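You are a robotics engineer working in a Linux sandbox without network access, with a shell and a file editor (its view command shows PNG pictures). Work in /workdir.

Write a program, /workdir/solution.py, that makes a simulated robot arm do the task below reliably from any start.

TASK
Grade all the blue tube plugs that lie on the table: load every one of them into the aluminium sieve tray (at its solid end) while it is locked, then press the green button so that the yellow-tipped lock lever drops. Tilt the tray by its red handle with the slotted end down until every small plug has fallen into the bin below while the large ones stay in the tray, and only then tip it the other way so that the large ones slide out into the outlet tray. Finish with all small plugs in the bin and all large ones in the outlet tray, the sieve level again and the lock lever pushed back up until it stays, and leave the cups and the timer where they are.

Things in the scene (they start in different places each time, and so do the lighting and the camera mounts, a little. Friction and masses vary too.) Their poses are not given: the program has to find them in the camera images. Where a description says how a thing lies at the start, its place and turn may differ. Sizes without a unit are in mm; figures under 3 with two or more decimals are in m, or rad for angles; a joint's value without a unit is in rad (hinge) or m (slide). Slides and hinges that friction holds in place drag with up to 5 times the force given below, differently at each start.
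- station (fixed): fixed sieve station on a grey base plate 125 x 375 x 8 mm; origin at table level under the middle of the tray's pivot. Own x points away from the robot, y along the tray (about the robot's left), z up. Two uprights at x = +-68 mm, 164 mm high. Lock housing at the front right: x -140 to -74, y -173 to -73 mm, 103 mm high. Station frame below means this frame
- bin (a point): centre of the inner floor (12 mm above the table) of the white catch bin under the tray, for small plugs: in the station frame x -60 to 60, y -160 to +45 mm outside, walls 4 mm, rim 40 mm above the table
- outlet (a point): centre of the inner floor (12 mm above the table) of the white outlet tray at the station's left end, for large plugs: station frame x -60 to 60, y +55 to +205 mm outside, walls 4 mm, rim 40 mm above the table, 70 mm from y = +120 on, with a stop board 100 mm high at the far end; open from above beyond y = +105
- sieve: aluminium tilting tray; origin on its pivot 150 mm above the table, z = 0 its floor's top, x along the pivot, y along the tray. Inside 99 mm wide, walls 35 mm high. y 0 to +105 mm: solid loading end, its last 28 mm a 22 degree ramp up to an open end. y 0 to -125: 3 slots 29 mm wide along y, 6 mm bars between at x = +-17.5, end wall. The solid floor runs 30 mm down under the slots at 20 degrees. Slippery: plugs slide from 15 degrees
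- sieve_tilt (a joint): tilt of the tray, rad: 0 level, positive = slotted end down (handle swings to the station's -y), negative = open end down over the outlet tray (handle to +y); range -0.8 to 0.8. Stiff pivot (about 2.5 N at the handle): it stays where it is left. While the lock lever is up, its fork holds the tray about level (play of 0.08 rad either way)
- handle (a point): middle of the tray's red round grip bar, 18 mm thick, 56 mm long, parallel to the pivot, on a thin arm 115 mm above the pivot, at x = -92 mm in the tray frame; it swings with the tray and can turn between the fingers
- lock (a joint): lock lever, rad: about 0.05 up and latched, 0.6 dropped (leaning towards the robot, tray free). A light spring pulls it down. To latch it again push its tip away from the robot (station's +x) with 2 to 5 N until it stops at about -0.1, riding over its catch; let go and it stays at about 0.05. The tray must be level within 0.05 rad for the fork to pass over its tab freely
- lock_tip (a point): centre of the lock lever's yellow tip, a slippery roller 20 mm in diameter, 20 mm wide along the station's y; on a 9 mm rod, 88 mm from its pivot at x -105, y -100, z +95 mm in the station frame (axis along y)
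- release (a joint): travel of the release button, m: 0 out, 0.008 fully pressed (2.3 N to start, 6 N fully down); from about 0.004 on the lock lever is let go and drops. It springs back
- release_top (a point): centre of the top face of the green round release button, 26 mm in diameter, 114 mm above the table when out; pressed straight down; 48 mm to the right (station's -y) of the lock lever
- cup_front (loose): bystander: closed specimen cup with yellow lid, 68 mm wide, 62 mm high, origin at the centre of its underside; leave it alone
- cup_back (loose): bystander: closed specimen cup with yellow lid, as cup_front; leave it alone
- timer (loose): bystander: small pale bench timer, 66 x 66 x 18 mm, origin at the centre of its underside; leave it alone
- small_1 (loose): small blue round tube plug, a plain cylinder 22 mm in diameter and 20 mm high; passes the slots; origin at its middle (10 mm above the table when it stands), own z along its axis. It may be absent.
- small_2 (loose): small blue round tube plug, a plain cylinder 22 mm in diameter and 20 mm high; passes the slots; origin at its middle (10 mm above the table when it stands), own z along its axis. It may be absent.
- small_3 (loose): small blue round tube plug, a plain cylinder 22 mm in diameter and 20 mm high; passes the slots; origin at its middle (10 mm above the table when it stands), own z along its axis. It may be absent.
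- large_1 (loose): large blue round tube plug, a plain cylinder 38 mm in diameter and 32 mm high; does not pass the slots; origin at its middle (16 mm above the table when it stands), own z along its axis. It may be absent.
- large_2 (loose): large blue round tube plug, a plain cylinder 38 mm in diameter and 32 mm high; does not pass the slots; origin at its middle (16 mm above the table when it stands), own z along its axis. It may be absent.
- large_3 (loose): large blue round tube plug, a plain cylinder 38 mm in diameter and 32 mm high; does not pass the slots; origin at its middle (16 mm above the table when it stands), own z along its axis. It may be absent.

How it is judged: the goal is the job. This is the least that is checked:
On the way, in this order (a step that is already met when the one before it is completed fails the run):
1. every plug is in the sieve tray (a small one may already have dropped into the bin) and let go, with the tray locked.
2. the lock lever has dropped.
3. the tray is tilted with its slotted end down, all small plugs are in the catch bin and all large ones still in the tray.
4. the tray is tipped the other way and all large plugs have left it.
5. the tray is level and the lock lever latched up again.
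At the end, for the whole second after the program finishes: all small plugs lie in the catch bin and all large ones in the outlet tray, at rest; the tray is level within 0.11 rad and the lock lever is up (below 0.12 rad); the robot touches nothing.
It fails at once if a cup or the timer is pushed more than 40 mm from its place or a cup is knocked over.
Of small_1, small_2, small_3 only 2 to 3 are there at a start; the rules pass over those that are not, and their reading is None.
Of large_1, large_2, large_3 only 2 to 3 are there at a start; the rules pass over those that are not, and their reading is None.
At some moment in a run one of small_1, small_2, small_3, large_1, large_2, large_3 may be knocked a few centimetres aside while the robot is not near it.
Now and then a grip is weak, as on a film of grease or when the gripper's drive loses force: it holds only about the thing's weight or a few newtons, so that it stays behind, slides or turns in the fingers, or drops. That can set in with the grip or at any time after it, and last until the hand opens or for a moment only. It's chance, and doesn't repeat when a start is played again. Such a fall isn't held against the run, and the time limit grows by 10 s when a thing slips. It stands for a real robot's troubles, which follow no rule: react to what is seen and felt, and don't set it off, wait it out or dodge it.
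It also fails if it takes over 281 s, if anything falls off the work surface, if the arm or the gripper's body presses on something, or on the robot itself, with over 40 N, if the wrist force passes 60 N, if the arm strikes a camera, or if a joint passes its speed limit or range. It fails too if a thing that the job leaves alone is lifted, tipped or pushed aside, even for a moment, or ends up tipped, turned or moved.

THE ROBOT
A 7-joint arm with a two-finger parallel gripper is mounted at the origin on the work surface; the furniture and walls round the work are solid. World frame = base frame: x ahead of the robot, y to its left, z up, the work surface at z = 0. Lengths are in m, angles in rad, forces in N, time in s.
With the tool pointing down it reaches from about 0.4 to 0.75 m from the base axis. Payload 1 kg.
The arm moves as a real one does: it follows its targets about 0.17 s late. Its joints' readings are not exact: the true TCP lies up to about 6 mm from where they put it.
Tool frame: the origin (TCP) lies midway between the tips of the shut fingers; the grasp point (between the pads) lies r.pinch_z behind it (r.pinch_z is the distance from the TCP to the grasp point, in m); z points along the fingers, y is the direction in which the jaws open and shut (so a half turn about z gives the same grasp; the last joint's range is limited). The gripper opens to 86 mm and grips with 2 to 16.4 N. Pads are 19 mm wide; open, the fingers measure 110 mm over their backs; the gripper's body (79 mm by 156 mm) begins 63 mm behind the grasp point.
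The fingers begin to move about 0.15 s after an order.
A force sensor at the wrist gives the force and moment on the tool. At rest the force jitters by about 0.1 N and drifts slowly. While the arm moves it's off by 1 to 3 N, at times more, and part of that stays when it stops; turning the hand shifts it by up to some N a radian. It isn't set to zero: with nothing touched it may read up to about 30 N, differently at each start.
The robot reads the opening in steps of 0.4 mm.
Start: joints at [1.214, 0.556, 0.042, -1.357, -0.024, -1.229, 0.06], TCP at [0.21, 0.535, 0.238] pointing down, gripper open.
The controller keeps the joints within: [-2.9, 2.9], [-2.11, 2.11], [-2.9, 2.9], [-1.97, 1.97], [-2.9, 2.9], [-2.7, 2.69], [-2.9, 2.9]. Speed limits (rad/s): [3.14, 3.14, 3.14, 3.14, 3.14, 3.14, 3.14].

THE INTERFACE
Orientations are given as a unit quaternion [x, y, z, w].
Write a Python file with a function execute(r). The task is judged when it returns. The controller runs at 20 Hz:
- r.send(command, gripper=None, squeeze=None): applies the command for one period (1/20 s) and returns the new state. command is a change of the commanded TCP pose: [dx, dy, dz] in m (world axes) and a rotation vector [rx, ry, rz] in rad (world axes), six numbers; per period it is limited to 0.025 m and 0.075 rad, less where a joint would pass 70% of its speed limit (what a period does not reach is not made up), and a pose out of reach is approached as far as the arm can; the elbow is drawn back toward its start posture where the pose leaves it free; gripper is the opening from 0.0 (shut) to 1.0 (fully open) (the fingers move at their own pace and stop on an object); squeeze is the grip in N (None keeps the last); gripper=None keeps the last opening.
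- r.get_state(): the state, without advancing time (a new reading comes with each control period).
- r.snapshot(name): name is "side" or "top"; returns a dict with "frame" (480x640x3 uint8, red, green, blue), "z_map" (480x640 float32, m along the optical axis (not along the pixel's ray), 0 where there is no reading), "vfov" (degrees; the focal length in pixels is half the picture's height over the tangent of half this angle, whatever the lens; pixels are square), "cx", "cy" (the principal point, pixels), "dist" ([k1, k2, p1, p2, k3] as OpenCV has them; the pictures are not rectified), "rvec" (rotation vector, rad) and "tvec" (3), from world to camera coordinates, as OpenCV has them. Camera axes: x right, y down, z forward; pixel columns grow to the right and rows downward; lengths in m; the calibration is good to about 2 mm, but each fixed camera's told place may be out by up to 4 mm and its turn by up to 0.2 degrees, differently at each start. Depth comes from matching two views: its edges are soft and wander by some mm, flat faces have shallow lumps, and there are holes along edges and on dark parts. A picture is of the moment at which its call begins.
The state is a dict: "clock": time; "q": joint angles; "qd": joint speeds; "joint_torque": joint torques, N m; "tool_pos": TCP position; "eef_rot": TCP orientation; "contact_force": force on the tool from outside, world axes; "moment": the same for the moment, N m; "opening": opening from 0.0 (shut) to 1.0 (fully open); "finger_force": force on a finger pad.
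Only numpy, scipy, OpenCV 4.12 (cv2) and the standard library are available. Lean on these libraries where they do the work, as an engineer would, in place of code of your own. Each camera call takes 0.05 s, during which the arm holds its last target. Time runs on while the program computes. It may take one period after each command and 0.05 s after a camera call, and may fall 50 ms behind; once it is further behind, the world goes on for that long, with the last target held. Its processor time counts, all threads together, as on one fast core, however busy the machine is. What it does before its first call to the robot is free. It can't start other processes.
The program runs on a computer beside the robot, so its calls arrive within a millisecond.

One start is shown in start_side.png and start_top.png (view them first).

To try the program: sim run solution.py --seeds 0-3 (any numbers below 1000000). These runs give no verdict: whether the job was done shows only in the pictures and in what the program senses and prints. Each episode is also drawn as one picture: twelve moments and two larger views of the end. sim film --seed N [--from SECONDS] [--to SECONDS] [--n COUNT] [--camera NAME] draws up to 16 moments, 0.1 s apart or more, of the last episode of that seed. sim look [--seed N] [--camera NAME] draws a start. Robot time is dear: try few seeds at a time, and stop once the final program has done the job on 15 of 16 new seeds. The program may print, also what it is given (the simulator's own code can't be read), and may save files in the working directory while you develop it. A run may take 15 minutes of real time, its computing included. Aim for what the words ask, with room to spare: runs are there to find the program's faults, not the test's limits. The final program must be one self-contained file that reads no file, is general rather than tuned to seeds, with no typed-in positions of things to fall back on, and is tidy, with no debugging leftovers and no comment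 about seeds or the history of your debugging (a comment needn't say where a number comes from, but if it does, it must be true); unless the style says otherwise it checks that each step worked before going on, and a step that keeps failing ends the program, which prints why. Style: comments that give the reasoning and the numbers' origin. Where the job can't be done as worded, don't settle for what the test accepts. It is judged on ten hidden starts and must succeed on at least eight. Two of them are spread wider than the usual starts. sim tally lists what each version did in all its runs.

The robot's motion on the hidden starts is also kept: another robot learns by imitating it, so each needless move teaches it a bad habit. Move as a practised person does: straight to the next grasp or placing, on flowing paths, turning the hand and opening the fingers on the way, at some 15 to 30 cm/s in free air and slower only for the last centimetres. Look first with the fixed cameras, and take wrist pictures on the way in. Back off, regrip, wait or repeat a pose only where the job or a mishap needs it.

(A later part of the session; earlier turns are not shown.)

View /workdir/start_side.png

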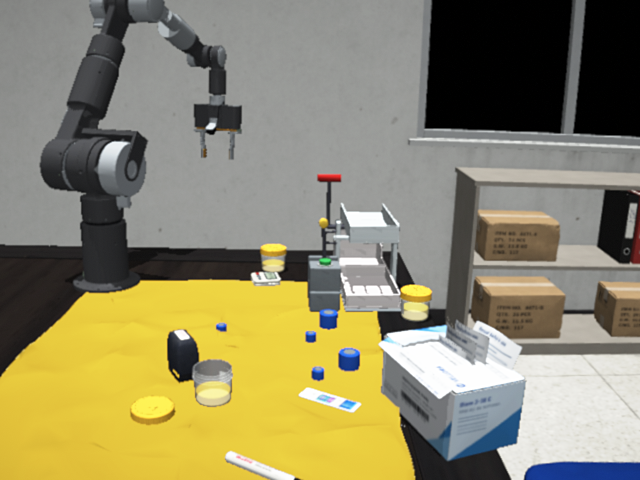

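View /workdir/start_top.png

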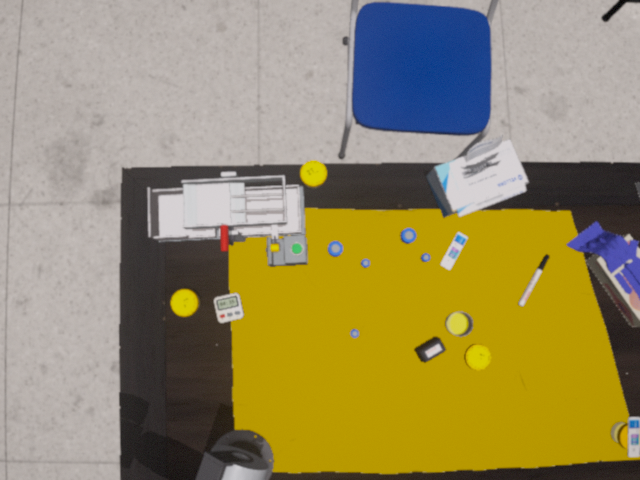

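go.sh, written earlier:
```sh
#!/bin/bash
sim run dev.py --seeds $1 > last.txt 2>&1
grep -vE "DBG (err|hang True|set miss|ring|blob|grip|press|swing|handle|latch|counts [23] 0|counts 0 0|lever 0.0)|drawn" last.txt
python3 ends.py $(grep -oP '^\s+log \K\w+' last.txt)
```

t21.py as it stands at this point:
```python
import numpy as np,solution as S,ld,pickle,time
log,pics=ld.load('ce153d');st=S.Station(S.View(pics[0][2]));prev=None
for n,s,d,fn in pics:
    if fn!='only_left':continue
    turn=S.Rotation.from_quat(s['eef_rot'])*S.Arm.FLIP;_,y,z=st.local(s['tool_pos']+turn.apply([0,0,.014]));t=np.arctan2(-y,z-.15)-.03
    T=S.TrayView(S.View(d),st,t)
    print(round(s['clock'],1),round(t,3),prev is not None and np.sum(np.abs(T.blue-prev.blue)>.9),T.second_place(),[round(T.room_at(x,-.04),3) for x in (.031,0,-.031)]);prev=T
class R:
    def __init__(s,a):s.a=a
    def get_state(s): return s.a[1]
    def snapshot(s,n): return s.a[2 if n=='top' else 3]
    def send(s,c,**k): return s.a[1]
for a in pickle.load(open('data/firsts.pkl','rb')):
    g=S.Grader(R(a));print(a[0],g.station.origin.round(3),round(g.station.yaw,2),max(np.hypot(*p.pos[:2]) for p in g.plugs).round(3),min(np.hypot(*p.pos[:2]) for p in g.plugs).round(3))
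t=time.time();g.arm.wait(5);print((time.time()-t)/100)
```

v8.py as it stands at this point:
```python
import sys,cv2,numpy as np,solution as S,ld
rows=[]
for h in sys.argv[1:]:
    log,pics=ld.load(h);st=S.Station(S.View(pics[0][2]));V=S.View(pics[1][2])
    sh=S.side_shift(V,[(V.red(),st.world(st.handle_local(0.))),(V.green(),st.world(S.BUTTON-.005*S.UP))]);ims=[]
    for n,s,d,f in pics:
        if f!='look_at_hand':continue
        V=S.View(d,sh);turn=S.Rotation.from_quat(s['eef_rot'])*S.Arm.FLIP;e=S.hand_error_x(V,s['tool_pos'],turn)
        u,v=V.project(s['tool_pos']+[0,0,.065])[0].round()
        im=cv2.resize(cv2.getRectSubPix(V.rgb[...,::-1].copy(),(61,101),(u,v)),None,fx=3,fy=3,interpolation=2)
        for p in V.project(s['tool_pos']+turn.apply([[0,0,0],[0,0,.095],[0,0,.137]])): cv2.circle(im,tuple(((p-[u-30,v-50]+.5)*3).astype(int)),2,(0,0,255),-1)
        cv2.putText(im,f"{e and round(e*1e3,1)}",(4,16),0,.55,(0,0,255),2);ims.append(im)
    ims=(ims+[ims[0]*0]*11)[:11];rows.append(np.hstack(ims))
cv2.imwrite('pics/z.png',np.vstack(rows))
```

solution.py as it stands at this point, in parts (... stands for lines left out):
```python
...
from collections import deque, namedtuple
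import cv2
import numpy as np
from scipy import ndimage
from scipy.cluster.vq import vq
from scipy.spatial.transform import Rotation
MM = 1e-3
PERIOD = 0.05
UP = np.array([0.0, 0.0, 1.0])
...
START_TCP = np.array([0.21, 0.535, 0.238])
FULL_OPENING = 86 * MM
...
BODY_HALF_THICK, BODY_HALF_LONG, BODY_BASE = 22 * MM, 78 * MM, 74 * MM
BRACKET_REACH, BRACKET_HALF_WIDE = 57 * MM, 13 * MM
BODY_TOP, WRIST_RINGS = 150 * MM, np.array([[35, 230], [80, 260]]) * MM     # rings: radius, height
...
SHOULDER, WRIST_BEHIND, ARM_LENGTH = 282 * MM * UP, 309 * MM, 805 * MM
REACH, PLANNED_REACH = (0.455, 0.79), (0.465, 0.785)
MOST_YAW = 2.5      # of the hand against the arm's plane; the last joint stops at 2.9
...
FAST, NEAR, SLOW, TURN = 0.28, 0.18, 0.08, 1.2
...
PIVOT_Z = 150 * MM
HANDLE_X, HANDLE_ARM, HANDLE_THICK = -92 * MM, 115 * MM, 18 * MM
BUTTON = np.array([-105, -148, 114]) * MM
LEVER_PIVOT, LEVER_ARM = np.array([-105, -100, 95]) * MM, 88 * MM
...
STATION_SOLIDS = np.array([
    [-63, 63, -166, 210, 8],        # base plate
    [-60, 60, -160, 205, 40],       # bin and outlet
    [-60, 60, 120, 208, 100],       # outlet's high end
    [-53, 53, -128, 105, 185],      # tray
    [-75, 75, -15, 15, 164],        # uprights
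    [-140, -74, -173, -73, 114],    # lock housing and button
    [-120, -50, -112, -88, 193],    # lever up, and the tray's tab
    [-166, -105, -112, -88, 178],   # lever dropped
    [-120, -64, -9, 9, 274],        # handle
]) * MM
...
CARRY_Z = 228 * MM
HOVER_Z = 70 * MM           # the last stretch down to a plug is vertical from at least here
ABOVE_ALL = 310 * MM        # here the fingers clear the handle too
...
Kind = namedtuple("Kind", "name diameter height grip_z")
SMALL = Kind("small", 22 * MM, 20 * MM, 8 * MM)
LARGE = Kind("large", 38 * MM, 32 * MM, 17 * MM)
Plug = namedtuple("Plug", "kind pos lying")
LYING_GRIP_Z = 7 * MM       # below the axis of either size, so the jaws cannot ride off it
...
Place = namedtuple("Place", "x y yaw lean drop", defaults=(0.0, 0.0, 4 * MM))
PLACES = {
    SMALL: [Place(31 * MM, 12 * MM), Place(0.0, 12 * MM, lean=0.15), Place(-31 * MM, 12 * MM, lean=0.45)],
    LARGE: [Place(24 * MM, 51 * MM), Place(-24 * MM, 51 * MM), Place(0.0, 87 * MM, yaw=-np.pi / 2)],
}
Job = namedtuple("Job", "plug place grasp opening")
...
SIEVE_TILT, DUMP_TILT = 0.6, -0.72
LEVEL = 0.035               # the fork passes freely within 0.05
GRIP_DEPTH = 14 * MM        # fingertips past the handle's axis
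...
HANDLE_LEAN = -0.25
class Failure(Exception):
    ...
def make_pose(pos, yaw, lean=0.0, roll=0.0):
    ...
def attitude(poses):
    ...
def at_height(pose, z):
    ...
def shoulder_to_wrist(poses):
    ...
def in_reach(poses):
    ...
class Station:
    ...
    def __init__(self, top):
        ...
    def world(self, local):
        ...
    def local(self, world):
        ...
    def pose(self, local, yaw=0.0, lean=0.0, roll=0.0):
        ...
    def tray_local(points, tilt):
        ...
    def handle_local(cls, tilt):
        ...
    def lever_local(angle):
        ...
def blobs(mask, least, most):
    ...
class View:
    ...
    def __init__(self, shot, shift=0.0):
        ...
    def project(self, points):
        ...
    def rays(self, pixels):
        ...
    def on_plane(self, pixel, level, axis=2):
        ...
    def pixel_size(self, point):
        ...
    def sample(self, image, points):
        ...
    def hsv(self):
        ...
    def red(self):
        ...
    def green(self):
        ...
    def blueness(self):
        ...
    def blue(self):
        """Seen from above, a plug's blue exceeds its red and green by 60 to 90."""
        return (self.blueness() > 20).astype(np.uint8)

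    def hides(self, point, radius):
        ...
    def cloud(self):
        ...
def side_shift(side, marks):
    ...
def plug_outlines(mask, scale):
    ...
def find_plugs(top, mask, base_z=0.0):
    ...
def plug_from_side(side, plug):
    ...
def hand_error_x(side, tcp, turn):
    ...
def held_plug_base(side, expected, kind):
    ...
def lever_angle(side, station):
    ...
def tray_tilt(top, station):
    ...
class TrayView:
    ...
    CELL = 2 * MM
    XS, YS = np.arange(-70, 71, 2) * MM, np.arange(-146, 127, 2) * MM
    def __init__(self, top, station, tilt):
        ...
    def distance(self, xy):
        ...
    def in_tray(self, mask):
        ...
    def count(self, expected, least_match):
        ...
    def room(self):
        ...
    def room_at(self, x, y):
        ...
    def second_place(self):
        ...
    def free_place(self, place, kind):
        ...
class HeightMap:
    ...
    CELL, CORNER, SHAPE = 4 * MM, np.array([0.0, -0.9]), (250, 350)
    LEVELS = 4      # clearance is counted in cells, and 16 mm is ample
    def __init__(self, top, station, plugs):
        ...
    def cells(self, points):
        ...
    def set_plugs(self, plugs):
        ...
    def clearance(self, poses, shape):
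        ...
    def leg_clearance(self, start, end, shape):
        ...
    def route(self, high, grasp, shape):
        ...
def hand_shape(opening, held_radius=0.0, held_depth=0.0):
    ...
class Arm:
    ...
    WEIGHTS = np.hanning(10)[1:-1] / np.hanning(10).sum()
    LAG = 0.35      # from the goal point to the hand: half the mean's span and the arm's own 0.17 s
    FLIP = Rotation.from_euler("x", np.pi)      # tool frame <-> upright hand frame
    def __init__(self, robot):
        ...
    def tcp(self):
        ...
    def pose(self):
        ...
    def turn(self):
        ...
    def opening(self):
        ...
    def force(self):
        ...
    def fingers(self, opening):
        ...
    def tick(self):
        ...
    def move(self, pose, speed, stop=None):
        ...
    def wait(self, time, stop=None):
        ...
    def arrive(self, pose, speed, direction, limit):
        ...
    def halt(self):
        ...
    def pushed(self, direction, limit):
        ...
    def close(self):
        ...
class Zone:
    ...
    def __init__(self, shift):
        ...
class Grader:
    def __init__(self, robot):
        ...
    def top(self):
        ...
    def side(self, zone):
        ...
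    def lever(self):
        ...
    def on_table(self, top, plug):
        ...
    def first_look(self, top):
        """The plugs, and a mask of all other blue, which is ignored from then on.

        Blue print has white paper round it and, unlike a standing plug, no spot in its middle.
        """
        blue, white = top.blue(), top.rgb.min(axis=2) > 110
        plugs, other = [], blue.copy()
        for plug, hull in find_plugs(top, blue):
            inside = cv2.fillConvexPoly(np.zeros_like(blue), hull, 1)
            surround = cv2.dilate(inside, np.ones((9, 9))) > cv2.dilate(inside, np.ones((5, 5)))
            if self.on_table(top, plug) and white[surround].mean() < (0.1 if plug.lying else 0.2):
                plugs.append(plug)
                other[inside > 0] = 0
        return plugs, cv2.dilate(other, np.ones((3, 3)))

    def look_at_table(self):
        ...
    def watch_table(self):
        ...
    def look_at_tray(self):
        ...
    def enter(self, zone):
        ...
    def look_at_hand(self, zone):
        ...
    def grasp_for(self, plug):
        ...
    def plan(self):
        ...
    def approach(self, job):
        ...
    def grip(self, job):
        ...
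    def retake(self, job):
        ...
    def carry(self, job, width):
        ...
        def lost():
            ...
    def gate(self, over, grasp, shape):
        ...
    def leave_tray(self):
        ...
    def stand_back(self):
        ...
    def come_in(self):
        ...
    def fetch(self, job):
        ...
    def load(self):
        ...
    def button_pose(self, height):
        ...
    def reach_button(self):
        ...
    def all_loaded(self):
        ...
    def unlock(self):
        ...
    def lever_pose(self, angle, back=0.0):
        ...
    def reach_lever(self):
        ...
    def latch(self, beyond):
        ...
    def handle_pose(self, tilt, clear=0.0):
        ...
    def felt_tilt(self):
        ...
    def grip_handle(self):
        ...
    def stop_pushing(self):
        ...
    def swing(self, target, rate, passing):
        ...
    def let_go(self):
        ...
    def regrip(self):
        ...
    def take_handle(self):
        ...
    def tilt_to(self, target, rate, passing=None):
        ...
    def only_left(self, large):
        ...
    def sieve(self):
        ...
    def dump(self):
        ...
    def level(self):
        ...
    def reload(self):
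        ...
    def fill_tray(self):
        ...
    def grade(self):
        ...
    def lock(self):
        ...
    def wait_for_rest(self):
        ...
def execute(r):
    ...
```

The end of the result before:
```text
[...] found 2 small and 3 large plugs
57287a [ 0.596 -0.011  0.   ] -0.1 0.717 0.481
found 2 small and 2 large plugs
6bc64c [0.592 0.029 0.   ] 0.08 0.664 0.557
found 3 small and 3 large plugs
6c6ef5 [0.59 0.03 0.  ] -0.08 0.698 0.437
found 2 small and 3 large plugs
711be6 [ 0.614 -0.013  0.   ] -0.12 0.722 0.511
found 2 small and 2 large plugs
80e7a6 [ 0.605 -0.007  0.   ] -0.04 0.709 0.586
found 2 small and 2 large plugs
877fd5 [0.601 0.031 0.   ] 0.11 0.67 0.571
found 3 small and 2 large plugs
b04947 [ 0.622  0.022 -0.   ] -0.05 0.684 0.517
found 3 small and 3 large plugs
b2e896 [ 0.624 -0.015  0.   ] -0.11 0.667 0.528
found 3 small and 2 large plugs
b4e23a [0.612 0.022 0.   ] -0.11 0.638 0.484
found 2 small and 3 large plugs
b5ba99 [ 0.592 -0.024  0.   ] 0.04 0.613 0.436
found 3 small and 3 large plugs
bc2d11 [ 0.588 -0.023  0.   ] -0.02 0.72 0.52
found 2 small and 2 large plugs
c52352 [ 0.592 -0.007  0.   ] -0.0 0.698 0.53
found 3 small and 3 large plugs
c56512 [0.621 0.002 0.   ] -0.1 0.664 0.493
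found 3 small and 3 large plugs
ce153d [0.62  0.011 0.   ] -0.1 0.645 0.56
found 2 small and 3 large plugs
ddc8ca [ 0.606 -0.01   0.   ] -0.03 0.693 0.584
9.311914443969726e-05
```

```bash
cd /workdir && sed -i 's/(0.1 if plug.lying else 0.2)/(0.12 if plug.lying else 0.4)/' solution.py && python3 - <<'EOF'
import cv2,pickle,numpy as np
im=cv2.imread('pics/look_3.png');print(im.shape)
a=[x for x in pickle.load(open('data/firsts.pkl','rb')) if x[0]=='c52352'][0][2]['frame'][...,::-1]
if im.shape==a.shape: print(np.abs(im.astype(int)-a).mean())
cv2.imwrite('pics/z.png',np.hstack([cv2.resize(im,(640,480)),a]))
EOF
```

View /workdir/pics/z.png

```text
(480, 640, 3)
0.0
```

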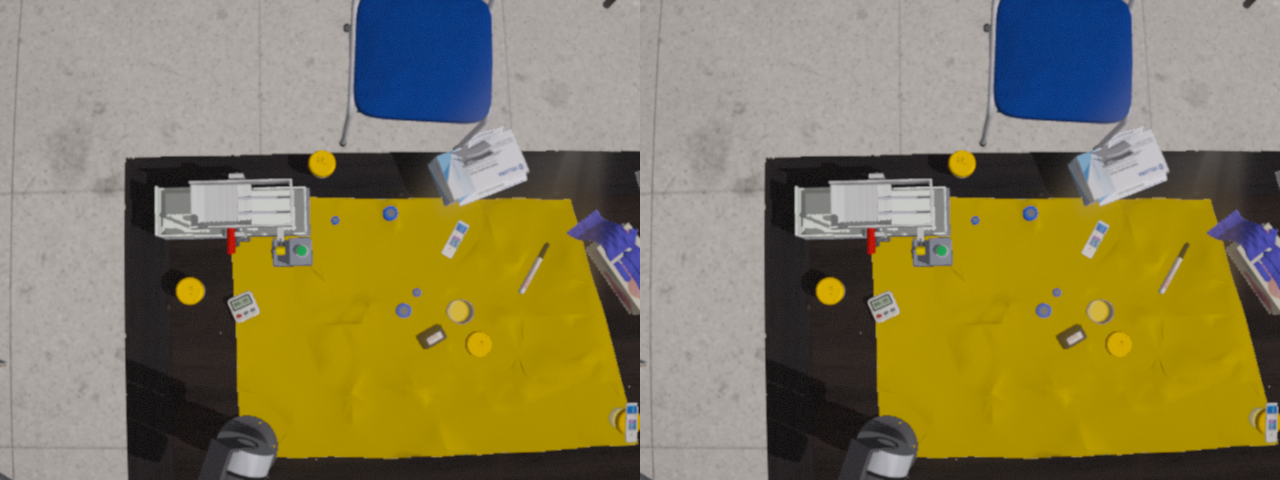

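```bash
cd /workdir && mkdir -p data/looks && time (for s in $(seq 200 319); do f=$(sim look --seed $s --camera top | awk '{print $NF}'); mv $f data/looks/t$s.png; done); cat > t22.py <<'EOF'
import numpy as np,solution as S,pickle,cv2,glob
a=pickle.load(open('data/firsts.pkl','rb'))[0]
rows=[];ims=[]
for f in sorted(glob.glob('data/looks/t*.png')):
    d=dict(a[2]);d['frame']=cv2.imread(f)[...,::-1].copy();top=S.View(d);g=S.Grader.__new__(S.Grader)
    try: g.station=S.Station(top)
    except S.Failure as e: print(f,e);continue
    plugs,other=g.first_look(top)
    n=[sum(p.kind is k for p in plugs) for k in (S.SMALL,S.LARGE)]
    bl=top.blueness();pk=[]
    for p in plugs:
        u,v=top.project(p.pos)[0].round().astype(int);pk.append(np.sort(bl[v-5:v+6,u-5:u+6].ravel())[-15])
    W=[(round(w*1e3)) for c,w,_ in S.plug_outlines(top.blue(),top.pixel_size(np.r_[top.centre[:2],.016])) if any(np.linalg.norm(top.project(p.pos)[0]-c)<3 for p in plugs)]
    # independent, loose detector: raised blue channel on the cloth
    B=top.rgb[...,2];hat=cv2.morphologyEx(B,cv2.MORPH_TOPHAT,np.ones((21,21)))
    loose=[c for c in S.blobs((hat>45)&(bl>3),8,260) if 305<c[0]<440 and 200<c[1]<400 and all(np.linalg.norm(top.project(p.pos)[0]-c)>7 for p in plugs)]
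    flag=not all(2<=k<=3 for k in n) or loose or any(p.lying for p in plugs) or min(pk)<40
    rows.append((min(pk),W))
    if flag:
        print(f,n,min(pk),sorted(W),[p.lying for p in plugs].count(True),np.round(loose).tolist())
        im=cv2.resize(top.rgb[190:400,290:490,::-1],None,fx=2,fy=2)
        for p in plugs: cv2.circle(im,tuple(((top.project(p.pos)[0]-[290,190])*2).astype(int)),22 if p.kind is S.LARGE else 14,(0,0,255),1)
        cv2.putText(im,f[-7:-4],(4,16),0,.6,(0,0,255),2);ims.append(im)
W=np.concatenate([r[1] for r in rows]);print(len(rows),np.unique(W,return_counts=True),np.sort([r[0] for r in rows])[:12])
while len(ims)%4: ims.append(ims[0]*0)
cv2.imwrite('pics/z.png',np.vstack([np.hstack(ims[i:i+4]) for i in range(0,min(len(ims),16),4)]))
EOF
python3 t22.py
```

```text
data/looks/t200.png [2, 3] 60 [22, 22, 39, 39, 39] 0 [[430.0, 352.0]]
data/looks/t201.png [2, 3] 54 [22, 22, 38, 38, 39] 0 [[426.0, 353.0]]
data/looks/t202.png [3, 2] 52 [20, 22, 22, 38, 38] 0 [[427.0, 342.0]]
data/looks/t203.png [3, 2] 56 [22, 23, 23, 39, 40] 0 [[428.0, 342.0]]
data/looks/t204.png [3, 2] 59 [22, 22, 23, 39, 40] 0 [[434.0, 342.0]]
data/looks/t205.png [3, 3] 49 [20, 21, 22, 38, 39, 40] 0 [[306.0, 235.0], [318.0, 244.0], [306.0, 250.0], [325.0, 253.0], [437.0, 341.0]]
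data/looks/t208.png [3, 3] 54 [22, 22, 22, 37, 37, 38] 0 [[432.0, 333.0]]
data/looks/t210.png [3, 2] 51 [22, 22, 22, 38, 39] 0 [[427.0, 335.0]]
data/looks/t211.png [3, 2] 63 [20, 22, 22, 38, 38] 0 [[430.0, 343.0]]
data/looks/t215.png [3, 3] 49 [22, 22, 22, 39, 39, 39] 0 [[427.0, 333.0]]
data/looks/t218.png [3, 2] 55 [20, 22, 22, 37, 40] 0 [[307.0, 225.0], [308.0, 240.0], [436.0, 335.0]]
data/looks/t220.png [3, 2] 33 [19, 20, 20, 37, 37] 0 []
data/looks/t221.png [3, 3] 38 [19, 19, 20, 36, 37, 38] 0 []
data/looks/t223.png [2, 3] 54 [20, 22, 38, 38, 38] 0 [[307.0, 238.0], [439.0, 343.0]]
data/looks/t225.png [3, 2] 51 [22, 22, 22, 38, 40] 0 [[437.0, 345.0]]
data/looks/t228.png [3, 2] 39 [20, 20, 21, 37, 38] 0 []
data/looks/t230.png [2, 2] 54 [22, 23, 39, 39] 0 [[434.0, 339.0]]
data/looks/t232.png [2, 3] 53 [22, 22, 39, 39, 41] 0 [[435.0, 345.0]]
data/looks/t234.png [3, 2] 66 [23, 23, 23, 40, 41] 0 [[436.0, 344.0]]
data/looks/t236.png [2, 3] 51 [21, 22, 38, 39, 39] 0 [[438.0, 344.0]]
data/looks/t237.png [2, 3] 60 [22, 22, 38, 39, 41] 0 [[427.0, 350.0]]
data/looks/t238.png [2, 2] 56 [22, 23, 39, 41] 0 [[428.0, 351.0]]
data/looks/t239.png [2, 2] 54 [22, 22, 38, 39] 0 [[429.0, 346.0]]
data/looks/t240.png [2, 2] 45 [21, 22, 39, 39] 0 [[326.0, 214.0]]
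data/looks/t241.png [3, 3] 44 [19, 20, 21, 38, 38, 38] 0 [[430.0, 346.0], [425.0, 358.0]]
data/looks/t243.png [3, 3] 49 [22, 22, 23, 38, 39, 39] 0 [[435.0, 343.0]]
data/looks/t244.png [3, 2] 54 [21, 22, 22, 38, 39] 0 [[437.0, 339.0]]
data/looks/t246.png [3, 3] 46 [22, 22, 22, 38, 39, 39] 0 [[312.0, 257.0], [439.0, 349.0]]
data/looks/t247.png [3, 3] 56 [20, 20, 23, 38, 38, 39] 0 [[434.0, 348.0]]
data/looks/t249.png [3, 3] 50 [20, 22, 22, 37, 38, 38] 0 [[440.0, 327.0], [428.0, 341.0]]
data/looks/t252.png [2, 3] 61 [23, 24, 39, 39, 39] 0 [[311.0, 217.0], [436.0, 336.0]]
data/looks/t255.png [2, 3] 57 [22, 22, 39, 39, 39] 0 [[431.0, 341.0]]
data/looks/t256.png [3, 3] 57 [22, 22, 22, 39, 39, 39] 0 [[430.0, 338.0]]
data/looks/t257.png [2, 3] 55 [21, 22, 37, 38, 38] 0 [[431.0, 341.0]]
data/looks/t258.png [2, 3] 68 [22, 23, 37, 38, 41] 0 [[430.0, 340.0]]
data/looks/t262.png [2, 3] 60 [22, 23, 38, 39, 39] 0 [[306.0, 222.0]]
data/looks/t263.png [3, 3] 39 [19, 20, 22, 37, 38, 38] 0 [[429.0, 341.0]]
data/looks/t264.png [2, 2] 61 [22, 23, 39, 41] 0 [[316.0, 237.0], [440.0, 342.0]]
data/looks/t267.png [3, 3] 53 [22, 22, 23, 38, 39, 39] 0 [[323.0, 201.0], [434.0, 354.0]]
data/looks/t268.png [2, 2] 60 [22, 22, 38, 39] 0 [[435.0, 338.0]]
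data/looks/t269.png [3, 3] 50 [20, 20, 22, 38, 38, 39] 0 [[428.0, 343.0]]
data/looks/t270.png [2, 3] 60 [22, 23, 38, 39, 39] 0 [[308.0, 202.0], [431.0, 351.0]]
data/looks/t273.png [3, 2] 37 [19, 21, 22, 38, 38] 0 []
data/looks/t276.png [2, 2] 48 [22, 22, 38, 39] 0 [[434.0, 336.0]]
data/looks/t277.png [3, 3] 36 [19, 19, 20, 36, 36, 37] 0 []
data/looks/t279.png [2, 2] 56 [22, 22, 39, 40] 0 [[431.0, 347.0]]
data/looks/t280.png [2, 3] 53 [22, 22, 39, 39, 40] 0 [[424.0, 353.0]]
data/looks/t282.png [2, 3] 54 [22, 23, 38, 39, 40] 0 [[439.0, 351.0]]
data/looks/t283.png [3, 3] 61 [22, 22, 23, 38, 39, 39] 0 [[317.0, 236.0]]
data/looks/t284.png [2, 3] 51 [22, 22, 39, 39, 39] 0 [[313.0, 218.0], [439.0, 345.0]]
data/looks/t285.png [2, 2] 60 [20, 22, 38, 39] 0 [[309.0, 206.0], [312.0, 234.0], [318.0, 235.0]]
data/looks/t286.png [2, 2] 58 [22, 22, 38, 38] 0 [[429.0, 336.0]]
data/looks/t287.png [3, 3] 56 [20, 22, 23, 38, 38, 39] 0 [[422.0, 355.0]]
data/looks/t288.png [2, 2] 56 [22, 22, 38, 38] 0 [[425.0, 347.0]]
data/looks/t289.png [2, 3] 53 [20, 20, 37, 38, 38] 0 [[305.0, 248.0], [431.0, 343.0]]
data/looks/t290.png [3, 2] 54 [22, 22, 22, 39, 39] 0 [[324.0, 202.0], [318.0, 244.0]]
data/looks/t291.png [3, 2] 37 [19, 22, 22, 36, 38] 0 [[309.0, 254.0], [435.0, 342.0]]
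data/looks/t292.png [2, 3] 52 [22, 22, 39, 39, 40] 0 [[432.0, 352.0]]
data/looks/t293.png [2, 2] 51 [22, 22, 39, 39] 0 [[436.0, 347.0]]
data/looks/t295.png [2, 3] 58 [22, 22, 38, 39, 39] 0 [[428.0, 345.0]]
data/looks/t296.png [3, 3] 37 [19, 19, 20, 37, 37, 37] 0 []
data/looks/t297.png [3, 2] 56 [20, 23, 23, 39, 39] 0 [[311.0, 268.0], [438.0, 340.0]]
data/looks/t299.png [3, 3] 53 [20, 22, 22, 39, 39, 39] 0 [[438.0, 333.0]]
data/looks/t301.png [3, 2] 51 [20, 21, 22, 37, 38] 0 [[317.0, 228.0]]
data/looks/t302.png [3, 3] 45 [22, 22, 23, 38, 39, 39] 0 [[439.0, 328.0], [426.0, 338.0]]
data/looks/t303.png [3, 2] 62 [23, 23, 23, 39, 40] 0 [[438.0, 345.0]]
data/looks/t305.png [2, 3] 52 [22, 23, 38, 39, 39] 0 [[426.0, 351.0]]
data/looks/t308.png [3, 2] 56 [22, 22, 23, 38, 39] 0 [[430.0, 343.0]]
data/looks/t309.png [2, 3] 54 [22, 22, 39, 39, 39] 0 [[440.0, 337.0]]
data/looks/t310.png [3, 3] 48 [20, 22, 22, 38, 38, 38] 0 [[434.0, 349.0]]
data/looks/t312.png [3, 3] 59 [22, 22, 23, 37, 38, 39] 0 [[314.0, 242.0], [437.0, 346.0]]
data/looks/t313.png [2, 3] 54 [20, 22, 38, 38, 38] 0 [[432.0, 345.0]]
data/looks/t314.png [2, 3] 42 [19, 20, 37, 37, 37] 0 [[312.0, 233.0]]
data/looks/t316.png [3, 3] 60 [20, 22, 22, 39, 39, 40] 0 [[430.0, 338.0]]
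data/looks/t319.png [3, 3] 54 [22, 22, 23, 39, 39, 39] 0 [[432.0, 346.0]]
120 (array([19, 20, 21, 22, 23, 24, 36, 37, 38, 39, 40, 41]), array([ 18,  64,  22, 166,  35,   1,   6,  38, 125, 121,  16,   7])) [33 36 37 37 37 38 39 39 40 40 40 40]

real	4m10.785s
user	0m3.738s
sys	0m1.134s
```

```bash
cd /workdir && sed -i 's/if 305<c\[0\]<440/if 311<c[0]<420/; s/min(pk)<40/min(pk)<37/' t22.py && python3 t22.py | wc -l
```

View /workdir/pics/z.png

```text
16
```

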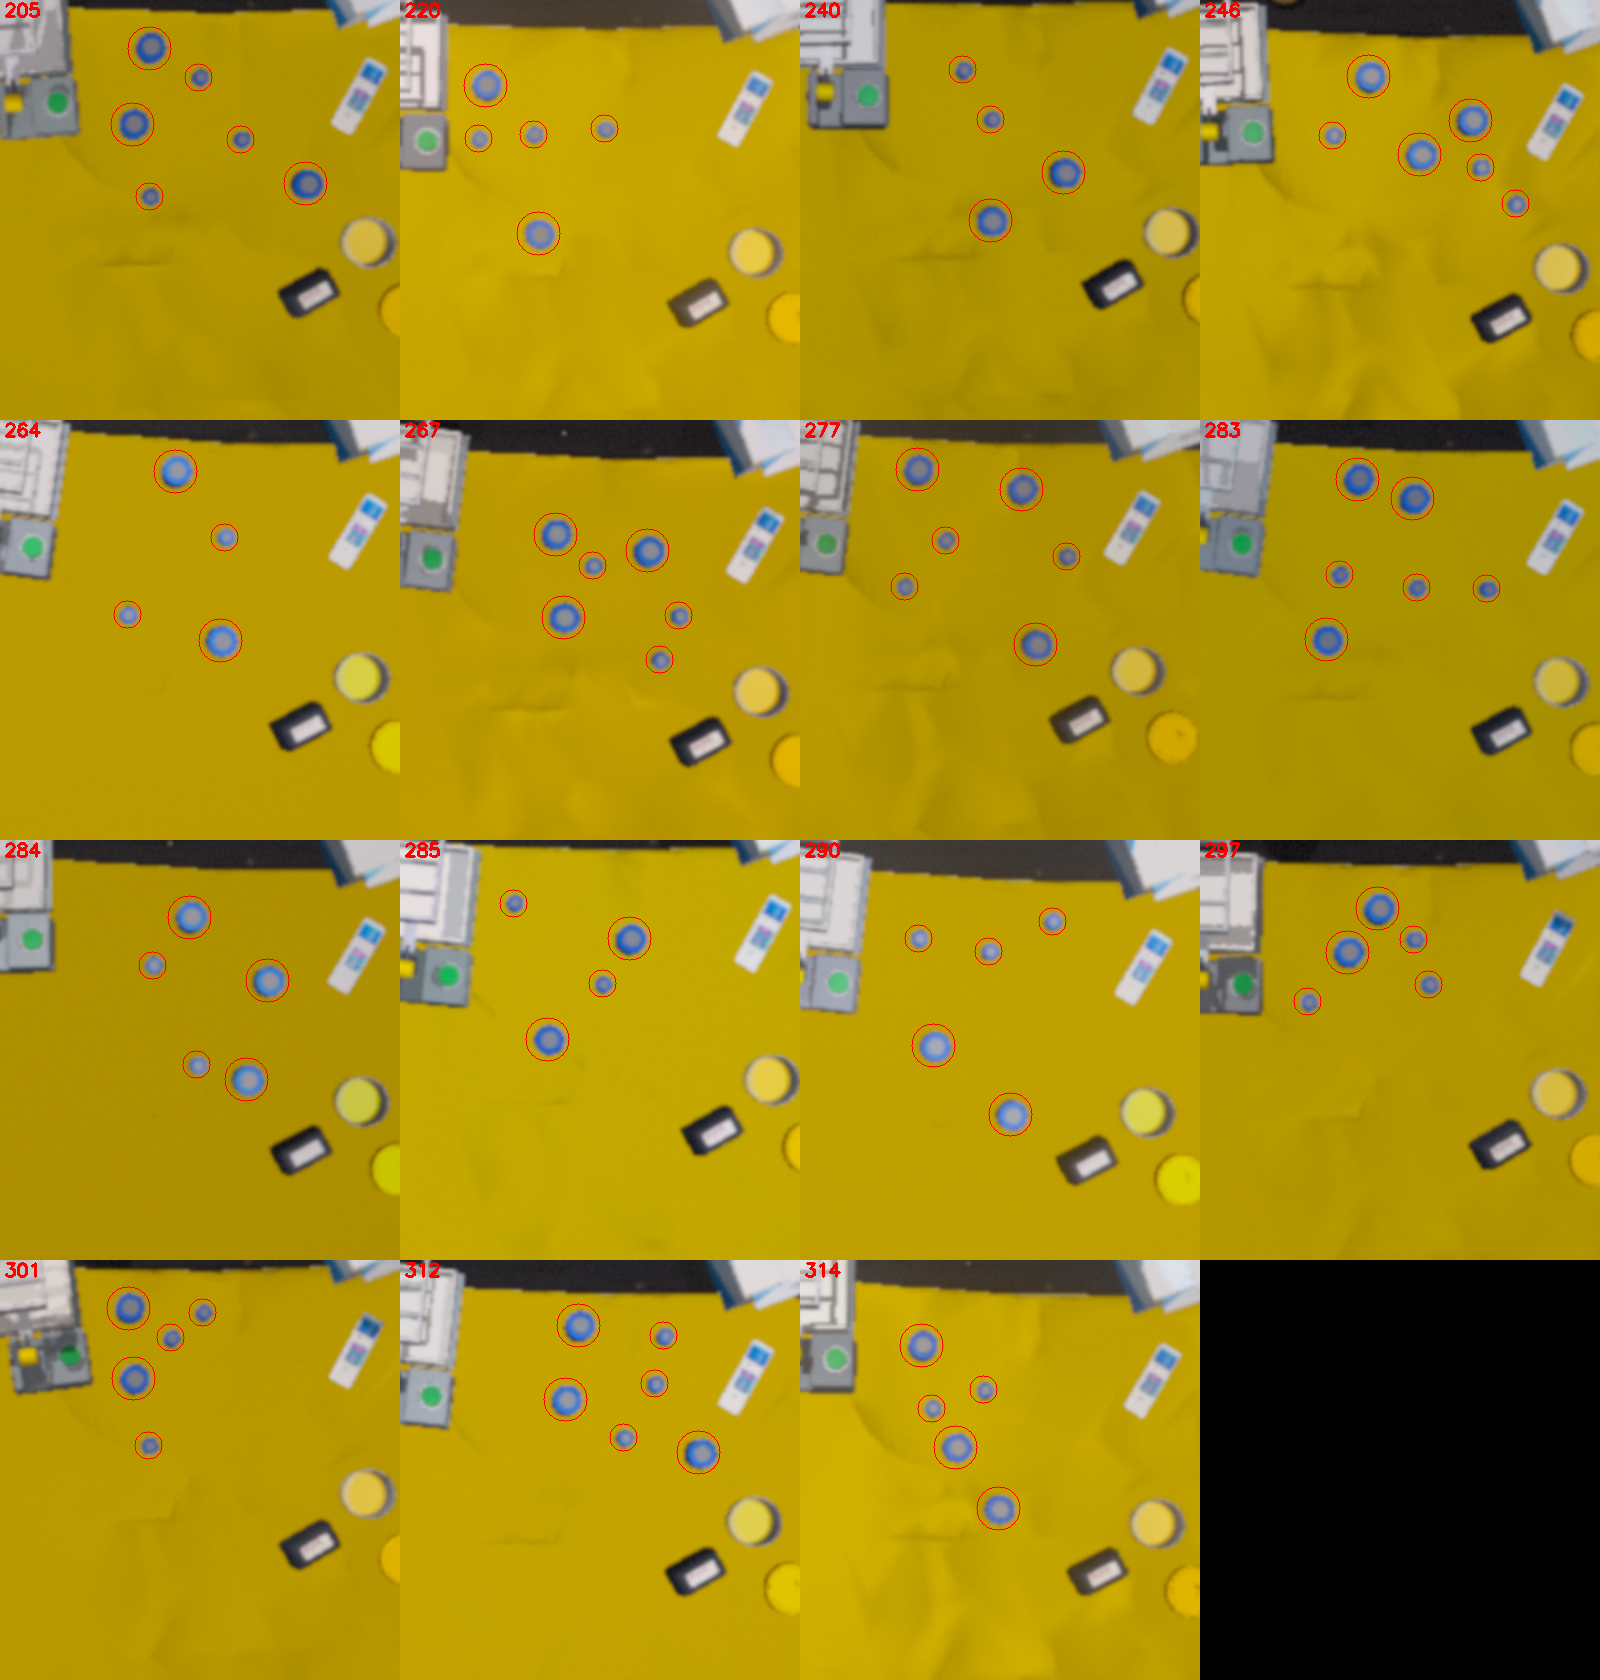

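```bash
cd /workdir && sed -i "s/a plug's blue exceeds its red and green by 60 to 90\./a plug's blue exceeds its red and green by 30 (through haze) to 90./" solution.py && ./go.sh 20,220,301; cp pics/ends.png pics/a.png; echo 'solution.TrayView.second_place=lambda s: solution.Place(0.,-.005,lean=.15)' >> inj.py; ./goi.sh 21
```

View /workdir/pics/a.png

```text
seed 20: ran (47.46 s, 0.06 s of it while the program computed)
  peaks (forces smoothed over 0.04 s; joint_speed as a share of its limit): {'wrist_N': 21.1, 'joint_speed': 0.45}
  printed:
    found 2 small and 2 large plugs
    done
    log c52352
seed 220: ran (51.87 s, 0.07 s of it while the program computed)
  peaks (forces smoothed over 0.04 s; joint_speed as a share of its limit): {'wrist_N': 23.38, 'joint_speed': 0.48}
  printed:
    found 3 small and 2 large plugs
    done
    log 1576dd
seed 301: ran (51.53 s, 0.07 s of it while the program computed)
  peaks (forces smoothed over 0.04 s; joint_speed as a share of its limit): {'wrist_N': 24.74, 'joint_speed': 0.44}
  printed:
    found 3 small and 2 large plugs
    done
    log 8267d2
3 run
seed 21: ran (119.88 s, 0.13 s of it while the program computed)
  peaks (forces smoothed over 0.04 s; joint_speed as a share of its limit): {'wrist_N': 22.17, 'joint_speed': 0.51}
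  printed:
    found 3 small and 3 large plugs
    inject drop 12.6667 [ 0.498 -0.265  0.114]
    the small plug has slipped from the fingers
    inject weak 53.5167
    the tray has not followed the hand
    a plug has bounced out onto the table
    a plug has bounced out onto the table
    missed the small plug
    a plug has bounced out onto the table
    a plug has bounced out onto the table
    done
    log ce153d
1 run
```

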